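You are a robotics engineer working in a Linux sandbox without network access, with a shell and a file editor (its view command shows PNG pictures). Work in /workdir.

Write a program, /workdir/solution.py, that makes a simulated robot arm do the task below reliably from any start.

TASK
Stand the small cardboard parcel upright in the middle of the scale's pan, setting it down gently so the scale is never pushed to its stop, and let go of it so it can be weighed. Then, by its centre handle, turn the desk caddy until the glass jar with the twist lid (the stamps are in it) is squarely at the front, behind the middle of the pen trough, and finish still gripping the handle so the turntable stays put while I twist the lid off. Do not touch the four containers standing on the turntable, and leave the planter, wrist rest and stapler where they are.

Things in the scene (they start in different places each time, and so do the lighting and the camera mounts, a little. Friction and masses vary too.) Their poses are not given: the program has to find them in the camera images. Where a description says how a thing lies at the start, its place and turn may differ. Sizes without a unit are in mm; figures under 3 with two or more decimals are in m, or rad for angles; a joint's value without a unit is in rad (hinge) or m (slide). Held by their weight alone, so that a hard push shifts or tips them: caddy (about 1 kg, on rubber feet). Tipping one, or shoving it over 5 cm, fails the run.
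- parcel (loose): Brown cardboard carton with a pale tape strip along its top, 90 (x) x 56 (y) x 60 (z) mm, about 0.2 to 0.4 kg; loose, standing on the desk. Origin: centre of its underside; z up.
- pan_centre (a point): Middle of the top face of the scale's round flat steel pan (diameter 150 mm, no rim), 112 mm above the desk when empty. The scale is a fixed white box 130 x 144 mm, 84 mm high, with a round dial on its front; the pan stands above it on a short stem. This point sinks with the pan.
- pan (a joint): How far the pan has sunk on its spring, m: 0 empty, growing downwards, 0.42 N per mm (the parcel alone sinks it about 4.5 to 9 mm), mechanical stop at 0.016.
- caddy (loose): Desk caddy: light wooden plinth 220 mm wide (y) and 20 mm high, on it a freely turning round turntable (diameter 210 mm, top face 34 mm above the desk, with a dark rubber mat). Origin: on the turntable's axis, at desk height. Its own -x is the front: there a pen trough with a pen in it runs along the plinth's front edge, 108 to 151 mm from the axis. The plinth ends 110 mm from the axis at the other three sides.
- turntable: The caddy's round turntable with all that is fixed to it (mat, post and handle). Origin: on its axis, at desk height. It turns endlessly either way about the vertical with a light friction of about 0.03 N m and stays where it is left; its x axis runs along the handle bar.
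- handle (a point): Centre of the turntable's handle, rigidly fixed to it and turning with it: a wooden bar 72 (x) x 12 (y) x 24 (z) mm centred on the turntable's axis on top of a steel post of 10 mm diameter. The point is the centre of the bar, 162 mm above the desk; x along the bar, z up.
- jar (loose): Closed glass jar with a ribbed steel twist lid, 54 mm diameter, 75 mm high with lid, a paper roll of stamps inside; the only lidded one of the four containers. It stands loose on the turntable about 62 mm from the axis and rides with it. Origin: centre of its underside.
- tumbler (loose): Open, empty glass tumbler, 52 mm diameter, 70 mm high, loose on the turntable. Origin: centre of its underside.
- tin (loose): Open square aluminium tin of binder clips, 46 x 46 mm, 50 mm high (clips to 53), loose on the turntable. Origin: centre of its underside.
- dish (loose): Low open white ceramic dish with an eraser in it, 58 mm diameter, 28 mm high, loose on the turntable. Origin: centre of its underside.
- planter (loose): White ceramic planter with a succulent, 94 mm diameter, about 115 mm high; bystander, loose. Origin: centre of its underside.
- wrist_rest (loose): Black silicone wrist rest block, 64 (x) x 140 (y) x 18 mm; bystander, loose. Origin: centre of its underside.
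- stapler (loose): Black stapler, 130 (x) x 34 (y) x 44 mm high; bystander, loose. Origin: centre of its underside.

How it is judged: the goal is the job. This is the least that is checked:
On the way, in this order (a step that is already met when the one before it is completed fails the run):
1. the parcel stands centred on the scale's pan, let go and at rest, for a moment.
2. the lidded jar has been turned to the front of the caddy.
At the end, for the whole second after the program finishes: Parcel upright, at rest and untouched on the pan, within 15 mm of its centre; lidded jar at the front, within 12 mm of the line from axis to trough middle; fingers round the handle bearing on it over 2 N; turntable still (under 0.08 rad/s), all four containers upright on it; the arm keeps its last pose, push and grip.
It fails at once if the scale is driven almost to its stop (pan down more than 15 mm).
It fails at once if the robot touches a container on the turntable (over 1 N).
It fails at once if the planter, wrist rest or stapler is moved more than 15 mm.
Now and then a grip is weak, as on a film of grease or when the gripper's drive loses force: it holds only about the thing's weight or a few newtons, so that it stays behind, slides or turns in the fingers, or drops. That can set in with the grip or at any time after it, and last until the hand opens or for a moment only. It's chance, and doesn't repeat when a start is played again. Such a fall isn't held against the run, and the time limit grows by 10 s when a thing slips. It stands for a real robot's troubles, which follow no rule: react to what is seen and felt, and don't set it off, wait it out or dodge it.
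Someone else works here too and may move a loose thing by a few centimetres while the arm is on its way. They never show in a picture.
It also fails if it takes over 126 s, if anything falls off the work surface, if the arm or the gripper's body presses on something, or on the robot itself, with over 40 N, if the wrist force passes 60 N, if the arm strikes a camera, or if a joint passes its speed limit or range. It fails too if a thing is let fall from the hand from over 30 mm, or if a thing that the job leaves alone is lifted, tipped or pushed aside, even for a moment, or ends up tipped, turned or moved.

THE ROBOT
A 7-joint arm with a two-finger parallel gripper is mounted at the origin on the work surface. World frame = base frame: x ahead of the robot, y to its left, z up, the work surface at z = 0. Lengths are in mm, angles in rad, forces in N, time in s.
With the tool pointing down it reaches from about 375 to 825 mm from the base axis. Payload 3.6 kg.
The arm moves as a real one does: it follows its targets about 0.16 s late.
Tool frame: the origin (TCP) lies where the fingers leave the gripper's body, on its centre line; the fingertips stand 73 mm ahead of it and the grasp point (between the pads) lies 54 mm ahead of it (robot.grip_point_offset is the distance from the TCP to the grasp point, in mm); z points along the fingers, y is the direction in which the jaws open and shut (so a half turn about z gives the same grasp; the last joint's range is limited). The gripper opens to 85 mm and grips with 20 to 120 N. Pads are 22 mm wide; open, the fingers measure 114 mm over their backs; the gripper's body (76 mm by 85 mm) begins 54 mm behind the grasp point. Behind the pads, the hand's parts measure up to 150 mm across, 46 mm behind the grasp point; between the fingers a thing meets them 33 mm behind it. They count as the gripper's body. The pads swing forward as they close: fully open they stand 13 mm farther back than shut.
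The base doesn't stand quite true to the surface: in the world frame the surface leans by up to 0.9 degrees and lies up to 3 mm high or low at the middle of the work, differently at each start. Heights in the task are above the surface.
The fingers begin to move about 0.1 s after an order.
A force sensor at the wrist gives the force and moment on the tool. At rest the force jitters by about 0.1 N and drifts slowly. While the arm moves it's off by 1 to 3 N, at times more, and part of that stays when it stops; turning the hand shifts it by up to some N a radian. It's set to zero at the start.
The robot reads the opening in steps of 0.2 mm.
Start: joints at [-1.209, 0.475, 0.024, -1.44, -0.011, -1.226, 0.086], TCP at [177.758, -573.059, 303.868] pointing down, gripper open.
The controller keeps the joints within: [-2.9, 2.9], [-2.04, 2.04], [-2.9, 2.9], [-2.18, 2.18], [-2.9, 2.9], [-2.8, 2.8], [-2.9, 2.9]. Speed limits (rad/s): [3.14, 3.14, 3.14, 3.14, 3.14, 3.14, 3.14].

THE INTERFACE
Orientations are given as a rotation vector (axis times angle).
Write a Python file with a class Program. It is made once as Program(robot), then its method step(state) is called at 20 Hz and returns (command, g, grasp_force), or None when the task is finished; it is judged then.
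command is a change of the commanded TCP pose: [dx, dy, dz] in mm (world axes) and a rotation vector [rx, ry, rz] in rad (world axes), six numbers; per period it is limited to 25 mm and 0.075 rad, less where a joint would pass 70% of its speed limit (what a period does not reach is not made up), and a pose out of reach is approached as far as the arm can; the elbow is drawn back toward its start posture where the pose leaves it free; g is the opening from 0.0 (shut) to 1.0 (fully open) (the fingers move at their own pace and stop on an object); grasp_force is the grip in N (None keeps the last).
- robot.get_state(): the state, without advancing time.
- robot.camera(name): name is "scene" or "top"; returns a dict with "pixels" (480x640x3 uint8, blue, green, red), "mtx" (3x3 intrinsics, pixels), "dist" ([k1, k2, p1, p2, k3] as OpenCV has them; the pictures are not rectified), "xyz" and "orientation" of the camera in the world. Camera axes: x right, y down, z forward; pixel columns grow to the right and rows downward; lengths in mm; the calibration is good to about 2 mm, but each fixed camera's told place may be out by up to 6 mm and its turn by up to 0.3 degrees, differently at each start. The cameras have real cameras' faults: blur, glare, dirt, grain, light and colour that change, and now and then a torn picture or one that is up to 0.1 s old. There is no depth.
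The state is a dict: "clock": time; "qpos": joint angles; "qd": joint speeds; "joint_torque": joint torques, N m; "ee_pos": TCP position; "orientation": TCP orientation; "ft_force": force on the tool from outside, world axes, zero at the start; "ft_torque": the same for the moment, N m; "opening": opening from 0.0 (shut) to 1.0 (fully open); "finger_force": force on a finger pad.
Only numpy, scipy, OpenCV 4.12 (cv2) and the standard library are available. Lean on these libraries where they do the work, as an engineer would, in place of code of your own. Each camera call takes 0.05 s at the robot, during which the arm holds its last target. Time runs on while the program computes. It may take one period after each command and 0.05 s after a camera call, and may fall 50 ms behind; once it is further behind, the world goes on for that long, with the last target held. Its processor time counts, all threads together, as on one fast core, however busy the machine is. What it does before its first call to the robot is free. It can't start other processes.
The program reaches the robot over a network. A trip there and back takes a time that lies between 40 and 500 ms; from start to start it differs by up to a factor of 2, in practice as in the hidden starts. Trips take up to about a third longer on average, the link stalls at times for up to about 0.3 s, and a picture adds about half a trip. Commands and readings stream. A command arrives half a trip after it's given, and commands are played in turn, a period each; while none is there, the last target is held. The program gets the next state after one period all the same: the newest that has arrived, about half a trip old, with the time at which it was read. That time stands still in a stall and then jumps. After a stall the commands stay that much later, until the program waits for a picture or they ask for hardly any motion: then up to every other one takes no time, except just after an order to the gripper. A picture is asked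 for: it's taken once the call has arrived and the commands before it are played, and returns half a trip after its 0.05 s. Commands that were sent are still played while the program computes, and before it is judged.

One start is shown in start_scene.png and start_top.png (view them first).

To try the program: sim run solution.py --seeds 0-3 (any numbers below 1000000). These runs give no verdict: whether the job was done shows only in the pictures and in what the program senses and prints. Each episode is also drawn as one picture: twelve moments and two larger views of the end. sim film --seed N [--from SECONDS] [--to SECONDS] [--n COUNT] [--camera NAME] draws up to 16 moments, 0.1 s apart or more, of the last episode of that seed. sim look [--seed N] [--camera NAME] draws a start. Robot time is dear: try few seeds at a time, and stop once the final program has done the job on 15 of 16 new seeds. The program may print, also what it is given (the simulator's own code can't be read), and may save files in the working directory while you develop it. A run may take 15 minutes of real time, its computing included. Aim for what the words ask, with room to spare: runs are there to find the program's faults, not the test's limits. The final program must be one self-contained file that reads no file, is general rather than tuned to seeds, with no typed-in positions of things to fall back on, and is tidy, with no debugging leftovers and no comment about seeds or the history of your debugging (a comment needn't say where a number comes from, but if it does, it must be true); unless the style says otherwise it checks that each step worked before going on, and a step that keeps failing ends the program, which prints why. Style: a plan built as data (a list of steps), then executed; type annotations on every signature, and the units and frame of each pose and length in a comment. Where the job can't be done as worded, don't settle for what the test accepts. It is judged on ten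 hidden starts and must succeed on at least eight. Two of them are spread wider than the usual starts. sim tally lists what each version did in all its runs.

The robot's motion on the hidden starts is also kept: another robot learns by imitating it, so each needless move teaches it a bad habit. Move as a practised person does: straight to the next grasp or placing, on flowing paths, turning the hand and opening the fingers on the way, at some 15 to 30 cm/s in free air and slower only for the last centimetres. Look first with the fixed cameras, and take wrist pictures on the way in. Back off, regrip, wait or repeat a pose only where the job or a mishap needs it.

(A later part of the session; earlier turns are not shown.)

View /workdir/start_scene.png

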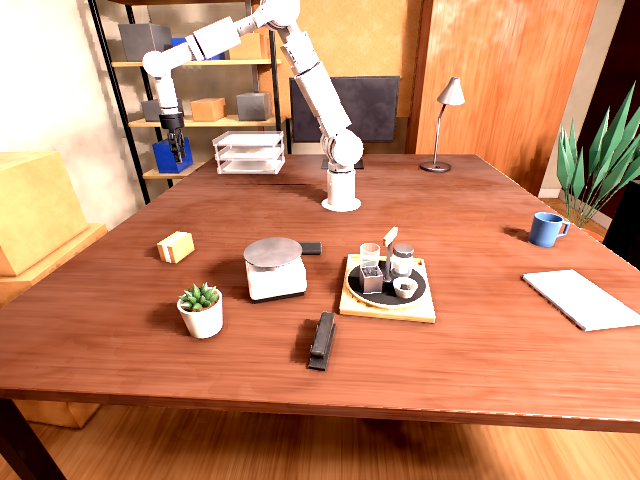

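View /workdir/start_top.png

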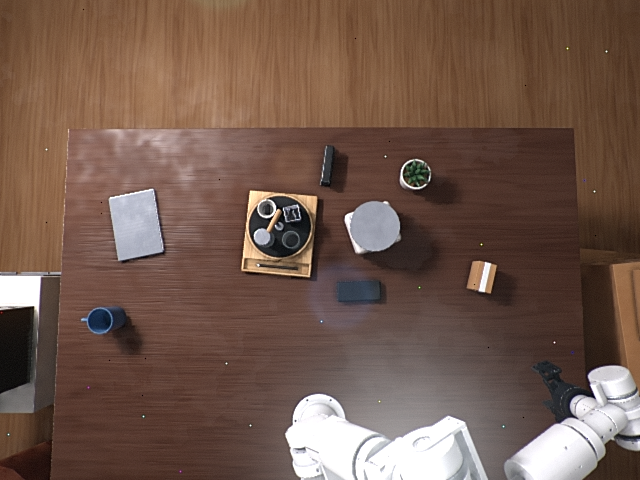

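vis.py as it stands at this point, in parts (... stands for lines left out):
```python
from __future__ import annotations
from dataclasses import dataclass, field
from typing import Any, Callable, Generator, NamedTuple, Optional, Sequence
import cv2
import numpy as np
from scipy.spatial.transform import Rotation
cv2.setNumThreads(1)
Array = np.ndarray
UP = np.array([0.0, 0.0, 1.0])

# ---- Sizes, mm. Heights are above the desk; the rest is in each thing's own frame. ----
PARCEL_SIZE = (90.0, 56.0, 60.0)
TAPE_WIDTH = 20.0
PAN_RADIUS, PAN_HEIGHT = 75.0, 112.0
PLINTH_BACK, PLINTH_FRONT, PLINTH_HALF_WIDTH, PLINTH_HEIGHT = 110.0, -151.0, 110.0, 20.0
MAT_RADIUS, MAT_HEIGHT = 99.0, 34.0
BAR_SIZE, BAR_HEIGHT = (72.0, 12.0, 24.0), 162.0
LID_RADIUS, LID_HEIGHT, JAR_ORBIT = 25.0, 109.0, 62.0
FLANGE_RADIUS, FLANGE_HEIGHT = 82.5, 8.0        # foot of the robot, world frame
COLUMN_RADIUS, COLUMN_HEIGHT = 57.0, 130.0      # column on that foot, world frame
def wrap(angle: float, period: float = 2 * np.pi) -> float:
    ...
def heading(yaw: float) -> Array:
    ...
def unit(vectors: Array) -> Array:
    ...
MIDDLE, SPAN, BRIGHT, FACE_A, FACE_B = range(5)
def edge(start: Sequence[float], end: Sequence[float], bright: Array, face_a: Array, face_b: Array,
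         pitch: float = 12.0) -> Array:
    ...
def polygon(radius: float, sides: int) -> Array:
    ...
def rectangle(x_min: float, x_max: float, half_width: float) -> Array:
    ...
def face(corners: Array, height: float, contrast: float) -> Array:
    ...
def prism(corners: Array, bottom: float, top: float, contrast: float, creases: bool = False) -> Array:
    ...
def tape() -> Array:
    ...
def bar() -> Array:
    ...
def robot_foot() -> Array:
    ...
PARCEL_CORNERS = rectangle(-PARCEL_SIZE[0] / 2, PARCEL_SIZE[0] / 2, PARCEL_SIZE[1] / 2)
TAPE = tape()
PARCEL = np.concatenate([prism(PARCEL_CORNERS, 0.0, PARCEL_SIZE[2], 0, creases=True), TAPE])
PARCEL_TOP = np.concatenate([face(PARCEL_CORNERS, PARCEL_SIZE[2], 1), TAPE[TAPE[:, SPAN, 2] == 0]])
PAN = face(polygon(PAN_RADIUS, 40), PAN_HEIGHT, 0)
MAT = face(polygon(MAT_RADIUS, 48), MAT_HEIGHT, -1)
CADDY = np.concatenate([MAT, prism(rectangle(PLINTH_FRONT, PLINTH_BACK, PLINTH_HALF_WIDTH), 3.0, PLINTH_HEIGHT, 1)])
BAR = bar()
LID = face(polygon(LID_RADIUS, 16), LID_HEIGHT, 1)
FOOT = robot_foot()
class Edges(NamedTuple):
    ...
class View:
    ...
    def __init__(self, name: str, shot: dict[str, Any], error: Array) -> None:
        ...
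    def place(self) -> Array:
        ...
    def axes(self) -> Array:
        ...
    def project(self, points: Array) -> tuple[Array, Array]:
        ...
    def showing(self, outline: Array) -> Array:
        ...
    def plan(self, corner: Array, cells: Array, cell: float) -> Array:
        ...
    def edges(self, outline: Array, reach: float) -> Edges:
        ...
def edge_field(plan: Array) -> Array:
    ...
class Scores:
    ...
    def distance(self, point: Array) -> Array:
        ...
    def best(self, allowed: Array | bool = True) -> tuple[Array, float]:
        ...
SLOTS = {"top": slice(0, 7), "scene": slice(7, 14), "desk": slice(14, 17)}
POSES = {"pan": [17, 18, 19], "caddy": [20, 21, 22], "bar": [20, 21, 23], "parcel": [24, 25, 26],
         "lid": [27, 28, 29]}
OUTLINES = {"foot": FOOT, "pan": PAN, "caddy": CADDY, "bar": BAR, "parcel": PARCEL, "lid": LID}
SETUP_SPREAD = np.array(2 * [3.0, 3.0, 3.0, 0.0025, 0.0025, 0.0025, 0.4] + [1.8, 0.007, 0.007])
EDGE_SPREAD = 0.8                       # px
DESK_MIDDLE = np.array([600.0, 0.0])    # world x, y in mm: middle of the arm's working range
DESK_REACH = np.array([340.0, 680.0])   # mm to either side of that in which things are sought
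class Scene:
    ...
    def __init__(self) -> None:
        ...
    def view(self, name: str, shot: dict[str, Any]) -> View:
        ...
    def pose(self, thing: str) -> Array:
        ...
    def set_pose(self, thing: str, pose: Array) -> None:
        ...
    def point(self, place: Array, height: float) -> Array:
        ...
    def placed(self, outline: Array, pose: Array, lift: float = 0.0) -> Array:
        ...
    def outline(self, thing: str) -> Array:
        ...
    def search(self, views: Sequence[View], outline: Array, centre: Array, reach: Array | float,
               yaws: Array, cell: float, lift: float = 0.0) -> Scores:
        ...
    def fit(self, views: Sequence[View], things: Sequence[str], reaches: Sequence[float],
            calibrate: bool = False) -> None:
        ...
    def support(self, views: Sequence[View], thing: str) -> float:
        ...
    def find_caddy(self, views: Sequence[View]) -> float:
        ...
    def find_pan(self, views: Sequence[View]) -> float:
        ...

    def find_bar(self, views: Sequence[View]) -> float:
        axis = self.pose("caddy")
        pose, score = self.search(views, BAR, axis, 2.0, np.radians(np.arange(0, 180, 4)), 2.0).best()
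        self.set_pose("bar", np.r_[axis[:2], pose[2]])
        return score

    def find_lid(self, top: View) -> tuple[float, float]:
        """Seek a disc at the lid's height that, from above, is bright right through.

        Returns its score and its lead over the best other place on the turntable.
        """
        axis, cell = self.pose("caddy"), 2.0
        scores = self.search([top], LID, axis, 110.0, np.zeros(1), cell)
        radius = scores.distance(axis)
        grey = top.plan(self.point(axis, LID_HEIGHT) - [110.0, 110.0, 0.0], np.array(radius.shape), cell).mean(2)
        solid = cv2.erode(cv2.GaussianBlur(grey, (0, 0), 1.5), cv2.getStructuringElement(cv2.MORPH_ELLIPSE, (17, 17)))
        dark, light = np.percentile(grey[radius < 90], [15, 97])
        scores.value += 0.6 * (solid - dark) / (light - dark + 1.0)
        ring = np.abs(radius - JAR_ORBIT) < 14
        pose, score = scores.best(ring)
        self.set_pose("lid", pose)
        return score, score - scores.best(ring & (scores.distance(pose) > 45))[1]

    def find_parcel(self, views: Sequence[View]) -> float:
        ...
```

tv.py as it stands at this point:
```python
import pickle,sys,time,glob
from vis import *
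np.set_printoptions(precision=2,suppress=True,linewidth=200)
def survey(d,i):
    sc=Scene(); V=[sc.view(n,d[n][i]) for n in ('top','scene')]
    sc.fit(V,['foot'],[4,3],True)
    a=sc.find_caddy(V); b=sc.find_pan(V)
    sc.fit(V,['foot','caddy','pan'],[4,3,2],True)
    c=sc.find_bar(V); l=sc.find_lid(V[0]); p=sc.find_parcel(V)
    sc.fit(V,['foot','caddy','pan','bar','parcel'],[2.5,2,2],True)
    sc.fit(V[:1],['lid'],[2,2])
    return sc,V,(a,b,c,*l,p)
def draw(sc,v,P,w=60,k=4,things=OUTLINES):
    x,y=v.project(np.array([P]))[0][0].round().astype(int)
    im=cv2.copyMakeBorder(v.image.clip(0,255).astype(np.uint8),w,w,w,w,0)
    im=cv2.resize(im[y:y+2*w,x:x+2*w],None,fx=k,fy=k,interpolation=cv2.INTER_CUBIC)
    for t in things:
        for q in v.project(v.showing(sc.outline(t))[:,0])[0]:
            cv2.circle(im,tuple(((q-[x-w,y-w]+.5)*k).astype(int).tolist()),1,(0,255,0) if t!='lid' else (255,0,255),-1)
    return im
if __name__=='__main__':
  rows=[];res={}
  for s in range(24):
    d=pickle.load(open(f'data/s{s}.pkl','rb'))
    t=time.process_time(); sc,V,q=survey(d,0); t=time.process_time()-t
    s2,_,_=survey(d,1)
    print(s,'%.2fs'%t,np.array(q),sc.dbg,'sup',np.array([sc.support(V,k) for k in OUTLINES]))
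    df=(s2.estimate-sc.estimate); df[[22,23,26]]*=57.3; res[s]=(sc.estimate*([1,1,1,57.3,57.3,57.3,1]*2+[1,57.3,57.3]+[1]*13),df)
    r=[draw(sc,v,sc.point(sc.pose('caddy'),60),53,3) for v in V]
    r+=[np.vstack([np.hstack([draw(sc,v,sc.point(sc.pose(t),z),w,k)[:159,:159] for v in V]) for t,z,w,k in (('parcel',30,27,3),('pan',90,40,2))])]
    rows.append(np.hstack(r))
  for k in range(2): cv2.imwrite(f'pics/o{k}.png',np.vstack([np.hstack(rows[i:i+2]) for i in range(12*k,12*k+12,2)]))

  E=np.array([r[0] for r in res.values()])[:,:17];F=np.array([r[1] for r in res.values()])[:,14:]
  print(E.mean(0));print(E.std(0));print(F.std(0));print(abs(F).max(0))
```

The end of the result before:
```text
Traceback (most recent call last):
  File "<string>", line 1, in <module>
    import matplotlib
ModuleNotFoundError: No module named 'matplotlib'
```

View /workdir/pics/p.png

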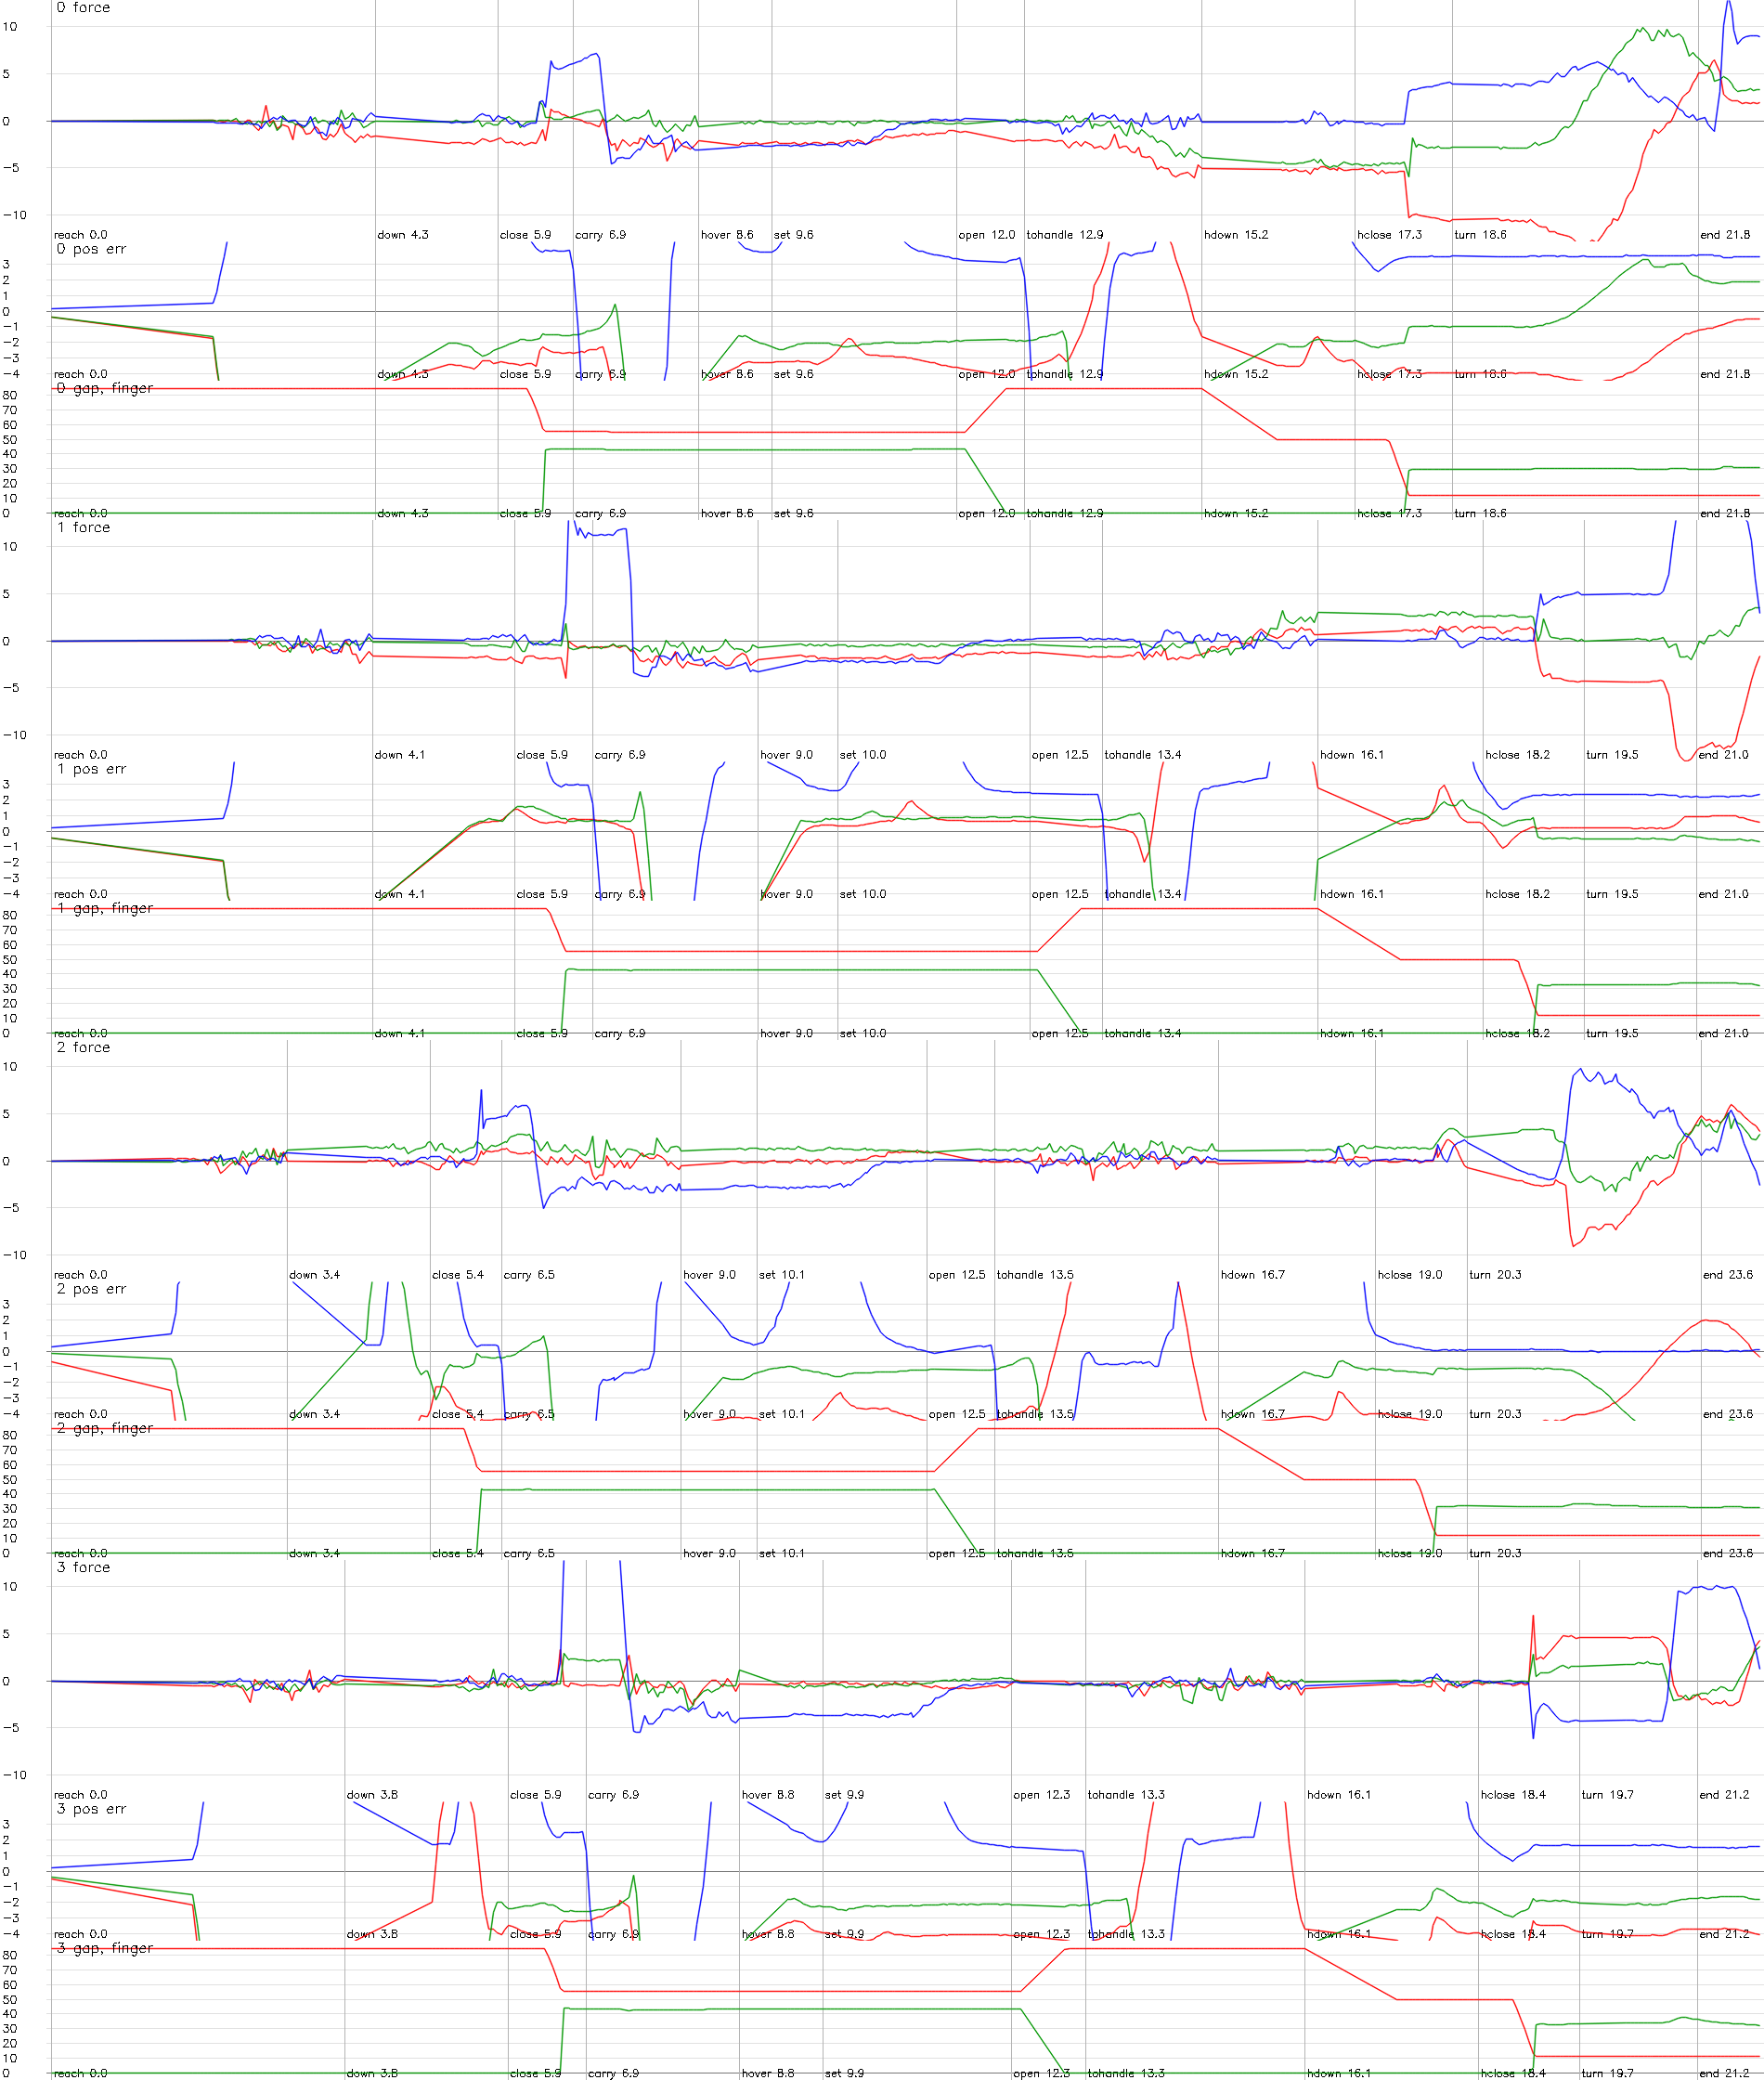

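```bash
cd /workdir; cat > gt.py <<'E'
from tv import *
rows=[]
for s in sys.argv[1:]:
    D=pickle.load(open(f'data/r{s}.pkl','rb'));L=D['st']
    sc=Scene(); sc.estimate[:]=D['est']
    g=lambda k,tag:np.array([l[0][k] for l in L if l[3] in tag])
    z=g('ee_pos',['set'])[:,2];f=g('ft_force',['set'])[:,2];f0=f[:8].mean()
    m=f>f0+0.7; zc=np.mean(z[m]+(f[m]-f0)/0.42)
    zg=g('ee_pos',['close'])[-1,2]-sc.point(sc.pose('parcel'),0)[2]
    print(s,'pan height felt - est',zc-zg-sc.point(sc.pose('pan'),112)[2],'W',f0, 'slope',np.polyfit(z[m],f[m],1)[0])
    print('  grip pos-est', g('ee_pos',['hclose'])[-1,:2]-sc.point(sc.pose('caddy'),162)[:2],'end',g('ee_pos',['end'])[-1,:2]-sc.point(sc.pose('caddy'),162)[:2])
    r=[]
    for i in (2,3,6,7,9,10):
        n,c,st,k=D['pics'][i]; v=sc.view(n,c); R=Rotation.from_rotvec(st['orientation']); gap=st['opening']*42.5
        ctr=st['ee_pos']+R.apply([0,0,20 if n=='scene' else 70])
        im=draw(sc,v,ctr,53,3,['caddy','parcel'] if i<9 else ['caddy'])
        x,y=v.project(ctr[None])[0][0].round()
        tip=60+13*np.sqrt(max(0,1-(gap/43)**2))
        pts=[[a*11,b*gap,tip] for a in(-1,1) for b in (-1,1)]+[[0,0,0],[0,0,-50],[0,0,-100]]
        for q in v.project(st['ee_pos']+R.apply(pts))[0]: cv2.circle(im,tuple(((q-[x-53,y-53]+.5)*3).astype(int).tolist()),2,(0,0,255),-1)
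        r.append(im)
    rows.append(np.hstack(r))
    print('  ',[(n,round(st['clock'],2),L[k-1][3]) for n,c,st,k in D['pics']])
    print('  rot err',[np.round((Rotation.from_rotvec(l[0]['orientation'])*Rotation.from_euler('xz',[np.pi,l[2][3]]).inv()).as_rotvec(),4) for l in (L[0],[l for l in L if l[3]=='hclose'][5],L[-1])], L[-1][0]['qpos'])
cv2.imwrite('pics/z.png',np.vstack(rows))
E
python3 gt.py 0 1 2 3
```

View /workdir/pics/z.png

```text
0 pan height felt - est -0.7617646034464087 W -2.6338096490769902 slope -0.3529020717362673
  grip pos-est [-3.87 -0.99] end [-0.36  1.95]
   [('top', 0.33, 'end'), ('scene', 0.77, 'end'), ('scene', 4.78, 'reach'), ('top', 5.22, 'reach'), ('scene', 9.04, 'carry'), ('top', 12.61, 'open'), ('scene', 15.73, 'tohandle'), ('top', 16.18, 'tohandle'), ('scene', 19.12, 'hclose'), ('scene', 23.13, 'end'), ('top', 23.6, 'end')]
  rot err [array([ 0.01,  0.  , -0.  ]), array([ 0.  , -0.  , -0.01]), array([-0., -0., -0.])] [ 0.49  0.6  -0.3  -1.51  0.19 -1.05  2.03]
1 pan height felt - est -1.9575247456827611 W -2.199300530971646 slope -0.34905827909582066
  grip pos-est [ 0.38 -0.85] end [ 0.75 -1.02]
   [('top', 0.33, 'end'), ('scene', 0.82, 'end'), ('scene', 4.62, 'reach'), ('top', 5.16, 'reach'), ('scene', 9.49, 'carry'), ('top', 13.07, 'open'), ('scene', 16.67, 'tohandle'), ('top', 17.15, 'tohandle'), ('scene', 20.07, 'hclose'), ('scene', 22.27, 'end'), ('top', 22.8, 'end')]
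  rot err [array([ 0., -0.,  0.]), array([-0.,  0., -0.]), array([-0.  , -0.  , -0.01])] [ 0.27  0.43  0.17 -1.77 -0.09 -0.95 -0.07]
2 pan height felt - est -0.3931411450271298 W -2.8170434423355024 slope -0.3879594716887351
  grip pos-est [-4.3 -1.1] end [-0.13 -5.43]
   [('top', 0.35, 'end'), ('scene', 0.9, 'end'), ('scene', 3.93, 'reach'), ('top', 4.45, 'reach'), ('scene', 9.6, 'carry'), ('top', 13.2, 'open'), ('scene', 17.36, 'tohandle'), ('top', 17.88, 'tohandle'), ('scene', 20.96, 'hclose'), ('scene', 25.01, 'end'), ('top', 25.5, 'end')]
  rot err [array([ 0., -0., -0.]), array([-0., -0., -0.]), array([ 0.  , -0.01, -0.01])] [ 0.34  0.56  0.34 -1.55 -0.21 -1.06 -1.69]
3 pan height felt - est 0.32696251708577506 W -3.649407588126815 slope -0.3824340047034895
  grip pos-est [-3.97 -2.06] end [-4.21 -1.92]
   [('top', 0.36, 'end'), ('scene', 0.89, 'end'), ('scene', 4.33, 'reach'), ('top', 4.83, 'reach'), ('scene', 9.42, 'carry'), ('top', 12.99, 'open'), ('scene', 16.66, 'tohandle'), ('top', 17.2, 'tohandle'), ('scene', 20.21, 'hclose'), ('scene', 22.53, 'end'), ('top', 23.07, 'end')]
  rot err [array([ 0., -0.,  0.]), array([-0.,  0., -0.]), array([-0.01,  0.  , -0.01])] [ 0.49  0.42  0.14 -1.78 -0.08 -0.95  0.99]
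```

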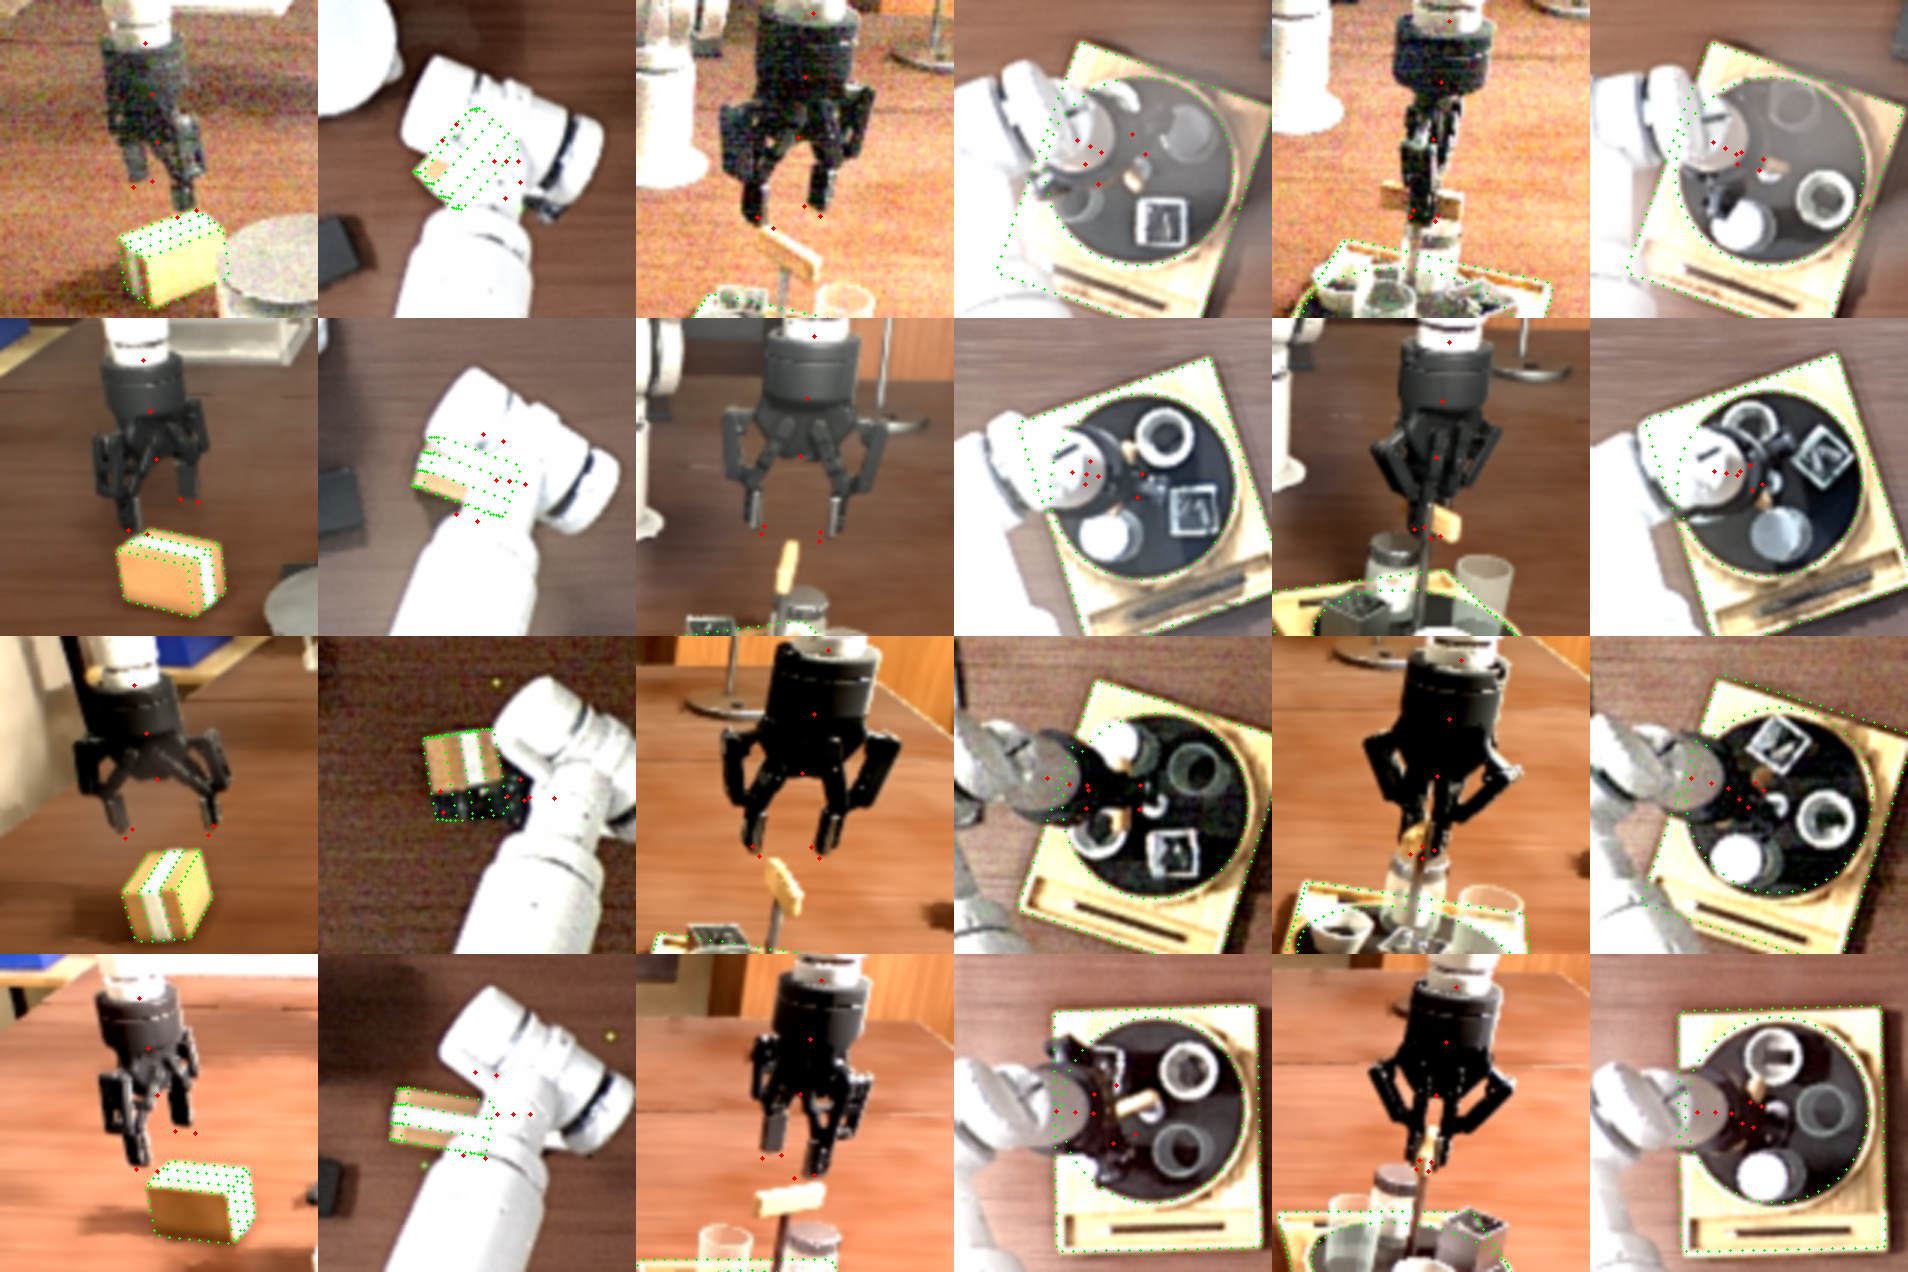

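```bash
cd /workdir; python3 - <<'E'
s=open('vis.py').read()
a=s.index("    def find_lid(")
s=s[:a]+'''    def find_lid(self, top: View, near: Optional[Array] = None) -> tuple[Array, float, float]:
        """Seek a disc at the lid's height that is bright right through, if told only near a place (x, y).

        Returns its pose, its score and its lead over the best other place.
        """
        axis, reach, cell = self.pose("caddy"), 110.0, 2.0
        scores = self.search([top], LID, axis, reach, np.zeros(1), cell)
        radius = scores.distance(axis)
        grey = top.plan(self.point(axis, LID_HEIGHT) - [reach, reach, 0.0], np.array(radius.shape), cell).mean(2)
        solid = cv2.erode(cv2.GaussianBlur(grey, (0, 0), 1.5), cv2.getStructuringElement(cv2.MORPH_ELLIPSE, (17, 17)))
        dark, light = np.percentile(grey[radius < 90], [15, 97])
        scores.value += 0.6 * (solid - dark) / (light - dark + 1.0)
        allowed = np.abs(radius - JAR_ORBIT) < 14
        if near is not None:
            allowed &= scores.distance(near) < 40
        pose, score = scores.best(allowed)
        return pose, score, score - scores.best(allowed & (scores.distance(pose) > 45))[1]

    def find_parcel_on_desk(self, views: Sequence[View]) -> tuple[Array, float]:
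        """Seek the parcel's top all over the desk, then match the whole box at the likeliest places."""
        scores = self.search(views, PARCEL_TOP, DESK_MIDDLE, DESK_REACH, np.radians(np.arange(0, 180, 15)), 5.0)
        free = scores.distance(self.pose("caddy")) > PLINTH_HALF_WIDTH + 25
        free &= scores.distance(self.pose("pan")) > PAN_RADIUS + 10
        matches = []
        for _ in range(3):
            pose, coarse = scores.best(free)
            free &= scores.distance(pose) > 50
            pose, fine = self.search(views, PARCEL, pose, 9.0, turns(pose[2], 15, 5), 3.0).best()
            matches.append((pose, (coarse + fine) / 2))
        return max(matches, key=lambda match: match[1])

    def find_parcel_on_pan(self, views: Sequence[View], yaws: Array) -> tuple[Array, float]:
        """Seek the parcel standing anywhere on the pan at one of the yaws (rad)."""
        return self.search(views, PARCEL, self.pose("pan"), PAN_RADIUS, yaws, 3.0, LOADED_PAN_HEIGHT).best()
'''
s=s.replace("PAN_RADIUS, PAN_HEIGHT = 75.0, 112.0","PAN_RADIUS, PAN_HEIGHT, LOADED_PAN_HEIGHT = 75.0, 112.0, 105.0")
s=s.replace('''def unit(''','''def turns(yaw: float, span: float, pitch: float) -> Array:
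    """Yaws (rad) up to `span` degrees to either side of a yaw, `pitch` degrees apart."""
    return yaw + np.radians(np.arange(-span, span + pitch / 2, pitch))


def unit(''')
open('vis.py','w').write(s)
s=open('tv.py').read()
s=s.replace("l=sc.find_lid(V[0]); p=sc.find_parcel(V)","q,*l=sc.find_lid(V[0]); sc.set_pose('lid',q); q,p=sc.find_parcel_on_desk(V); sc.set_pose('parcel',q)").replace("sc.dbg,","")
open('tv.py','w').write(s)
E
cat > t2.py <<'E'
from tv import *
rng=np.random.default_rng(0)
for s in range(24):
    d=pickle.load(open(f'data/s{s}.pkl','rb')); sc,V,_=survey(d,0); o=[]
    for i in (0,1):
        v=[sc.view('scene',d['scene'][i])]
        for k,O in (('parcel',PARCEL),('caddy',CADDY)):
            p=sc.pose(k); t=time.process_time()
            S=sc.search(v,O,p+np.r_[rng.uniform(-30,30,2),0],60.,turns(p[2],24,6),3.); q,a=S.best(); b=S.best(S.distance(q)>12)[1]
            sc.set_pose(k,q); sc.fit(v,[k],[2.5,2]); e=sc.pose(k)-p; su=sc.support(v,k); sc.set_pose(k,p)
            o+=['%s %.2f/%.2f sup%.2f e%.1f,%.1f° %.2fs|'%(k[0],a,b,su,np.hypot(*e[:2]),e[2]*57.3,time.process_time()-t)]
    print(s,*o,'onpan %.2f'%sc.find_parcel_on_pan(v,turns(0,90,10))[1])
for s,t in ((2,3.2),(3,3.1)):
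    D=pickle.load(open(f'data/r{s}.pkl','rb'))
    print([np.round(l[0]['ee_pos']-np.r_[D['est'][24:26],0]) for l in D['st'] if abs(l[0]['clock']-t)<.06])
E
OMP_NUM_THREADS=1 python3 t2.py
```

```text
0 p 0.44/0.32 sup0.64 e0.1,0.1° 0.03s| c 0.58/0.39 sup0.82 e0.2,0.1° 0.04s| p 0.42/0.30 sup0.62 e0.3,-0.4° 0.03s| c 0.58/0.40 sup0.82 e0.2,0.1° 0.04s| onpan 0.19
1 p 0.56/0.41 sup0.83 e0.7,-0.8° 0.03s| c 0.65/0.35 sup0.68 e0.3,-0.2° 0.04s| p 0.56/0.40 sup0.82 e0.7,-0.8° 0.03s| c 0.63/0.34 sup0.67 e0.3,-0.1° 0.04s| onpan 0.28
2 p 0.59/0.48 sup0.70 e0.5,-0.0° 0.03s| c 0.57/0.44 sup0.72 e0.4,-0.0° 0.04s| p 0.61/0.50 sup0.73 e0.3,0.1° 0.03s| c 0.59/0.45 sup0.72 e0.3,-0.1° 0.04s| onpan 0.26
3 p 0.43/0.30 sup0.53 e0.4,-0.5° 0.03s| c 0.50/0.35 sup0.63 e0.2,-0.2° 0.04s| p 0.50/0.33 sup0.68 e0.1,-0.2° 0.03s| c 0.55/0.37 sup0.66 e0.1,-0.4° 0.04s| onpan 0.29
4 p 0.59/0.50 sup0.68 e0.3,-0.3° 0.03s| c 0.57/0.44 sup0.80 e0.2,0.2° 0.04s| p 0.59/0.51 sup0.66 e0.8,-0.2° 0.03s| c 0.61/0.46 sup0.79 e0.1,0.1° 0.04s| onpan 0.27
5 p 0.51/0.29 sup0.82 e0.5,-0.2° 0.03s| c 0.74/0.43 sup0.91 e0.2,0.1° 0.04s| p 0.49/0.30 sup0.80 e0.2,-0.0° 0.02s| c 0.74/0.40 sup0.90 e0.3,0.1° 0.04s| onpan 0.26
6 p 0.56/0.44 sup0.69 e0.5,-0.1° 0.03s| c 0.50/0.35 sup0.72 e0.2,0.1° 0.04s| p 0.51/0.43 sup0.69 e0.5,-0.1° 0.03s| c 0.43/0.28 sup0.58 e0.4,0.2° 0.04s| onpan 0.24
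7 p 0.56/0.45 sup0.73 e0.1,0.2° 0.03s| c 0.61/0.47 sup0.74 e0.2,-0.1° 0.04s| p 0.58/0.42 sup0.70 e0.1,0.6° 0.03s| c 0.57/0.45 sup0.71 e0.2,-0.1° 0.04s| onpan 0.23
8 p 0.44/0.33 sup0.56 e0.8,-0.1° 0.03s| c 0.39/0.30 sup0.50 e0.3,0.3° 0.04s| p 0.46/0.33 sup0.58 e0.9,0.1° 0.03s| c 0.44/0.31 sup0.60 e0.2,0.1° 0.04s| onpan 0.25
9 p 0.57/0.43 sup0.80 e0.5,-0.5° 0.03s| c 0.65/0.38 sup0.76 e0.2,0.0° 0.04s| p 0.58/0.42 sup0.82 e0.4,-0.3° 0.03s| c 0.65/0.39 sup0.75 e0.2,-0.0° 0.04s| onpan 0.28
10 p 0.52/0.32 sup0.78 e0.1,0.1° 0.03s| c 0.66/0.46 sup0.88 e0.1,0.1° 0.04s| p 0.50/0.35 sup0.80 e0.1,-0.0° 0.03s| c 0.66/0.47 sup0.89 e0.1,0.1° 0.04s| onpan 0.25
11 p 0.56/0.44 sup0.69 e0.3,-0.2° 0.03s| c 0.62/0.43 sup0.79 e0.3,-0.0° 0.05s| p 0.55/0.44 sup0.69 e0.3,-0.2° 0.03s| c 0.62/0.44 sup0.80 e0.3,-0.0° 0.04s| onpan 0.22
12 p 0.44/0.33 sup0.46 e0.6,0.0° 0.03s| c 0.70/0.38 sup0.78 e0.3,0.0° 0.04s| p 0.55/0.44 sup0.66 e0.4,0.2° 0.03s| c 0.74/0.41 sup0.82 e0.1,0.0° 0.04s| onpan 0.27
13 p 0.52/0.36 sup0.70 e0.3,-0.1° 0.03s| c 0.64/0.45 sup0.78 e0.5,0.1° 0.04s| p 0.52/0.36 sup0.74 e0.2,0.1° 0.03s| c 0.64/0.49 sup0.79 e0.5,0.1° 0.05s| onpan 0.20
14 p 0.54/0.37 sup0.74 e0.5,-0.9° 0.03s| c 0.62/0.36 sup0.75 e0.3,0.0° 0.04s| p 0.60/0.40 sup0.85 e0.4,-0.3° 0.03s| c 0.65/0.32 sup0.75 e0.4,-0.1° 0.04s| onpan 0.18
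15 p 0.52/0.38 sup0.81 e0.3,-0.5° 0.03s| c 0.72/0.47 sup0.87 e0.4,-0.0° 0.04s| p 0.54/0.33 sup0.80 e0.3,-0.5° 0.03s| c 0.70/0.47 sup0.87 e0.3,-0.0° 0.04s| onpan 0.24
16 p 0.64/0.42 sup0.88 e0.2,-0.1° 0.03s| c 0.74/0.45 sup0.86 e0.1,-0.0° 0.04s| p 0.65/0.40 sup0.88 e0.3,-0.1° 0.04s| c 0.74/0.42 sup0.86 e0.2,0.0° 0.04s| onpan 0.25
17 p 0.55/0.42 sup0.78 e0.3,0.3° 0.03s| c 0.60/0.39 sup0.81 e0.1,-0.0° 0.04s| p 0.56/0.42 sup0.79 e0.5,0.4° 0.04s| c 0.62/0.39 sup0.81 e0.1,-0.0° 0.04s| onpan 0.24
18 p 0.62/0.51 sup0.68 e0.6,0.0° 0.03s| c 0.66/0.44 sup0.73 e1.0,-0.0° 0.04s| p 0.61/0.53 sup0.68 e0.6,0.1° 0.03s| c 0.67/0.46 sup0.71 e1.1,-0.0° 0.04s| onpan 0.24
19 p 0.34/0.31 sup0.52 e0.2,0.3° 0.03s| c 0.56/0.43 sup0.75 e0.9,0.0° 0.04s| p 0.37/0.28 sup0.53 e0.4,0.3° 0.03s| c 0.57/0.45 sup0.74 e0.8,0.0° 0.04s| onpan 0.29
20 p 0.64/0.55 sup0.74 e0.0,0.2° 0.03s| c 0.55/0.42 sup0.66 e0.3,0.0° 0.04s| p 0.65/0.52 sup0.74 e0.0,0.2° 0.03s| c 0.56/0.41 sup0.66 e0.3,0.0° 0.04s| onpan 0.25
21 p 0.58/0.39 sup0.77 e0.1,-0.1° 0.03s| c 0.63/0.45 sup0.72 e0.1,-0.0° 0.04s| p 0.56/0.39 sup0.73 e0.2,-0.1° 0.03s| c 0.63/0.44 sup0.70 e0.1,-0.0° 0.04s| onpan 0.24
22 p 0.44/0.37 sup0.73 e0.3,0.3° 0.02s| c 0.44/0.30 sup0.56 e0.6,-0.8° 0.04s| p 0.44/0.34 sup0.73 e0.3,0.1° 0.02s| c 0.44/0.30 sup0.56 e0.5,-0.8° 0.04s| onpan 0.26
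23 p 0.55/0.38 sup0.70 e0.3,0.1° 0.03s| c 0.65/0.44 sup0.78 e0.2,0.0° 0.04s| p 0.58/0.40 sup0.73 e0.1,0.3° 0.03s| c 0.64/0.45 sup0.82 e0.2,0.1° 0.04s| onpan 0.25
[array([-114.,  -11.,  235.]), array([-103.,   -8.,  231.]), array([-91.,  -6., 226.])]
[array([-171., -152.,  265.]), array([-163., -147.,  263.]), array([-155., -141.,  260.])]
```

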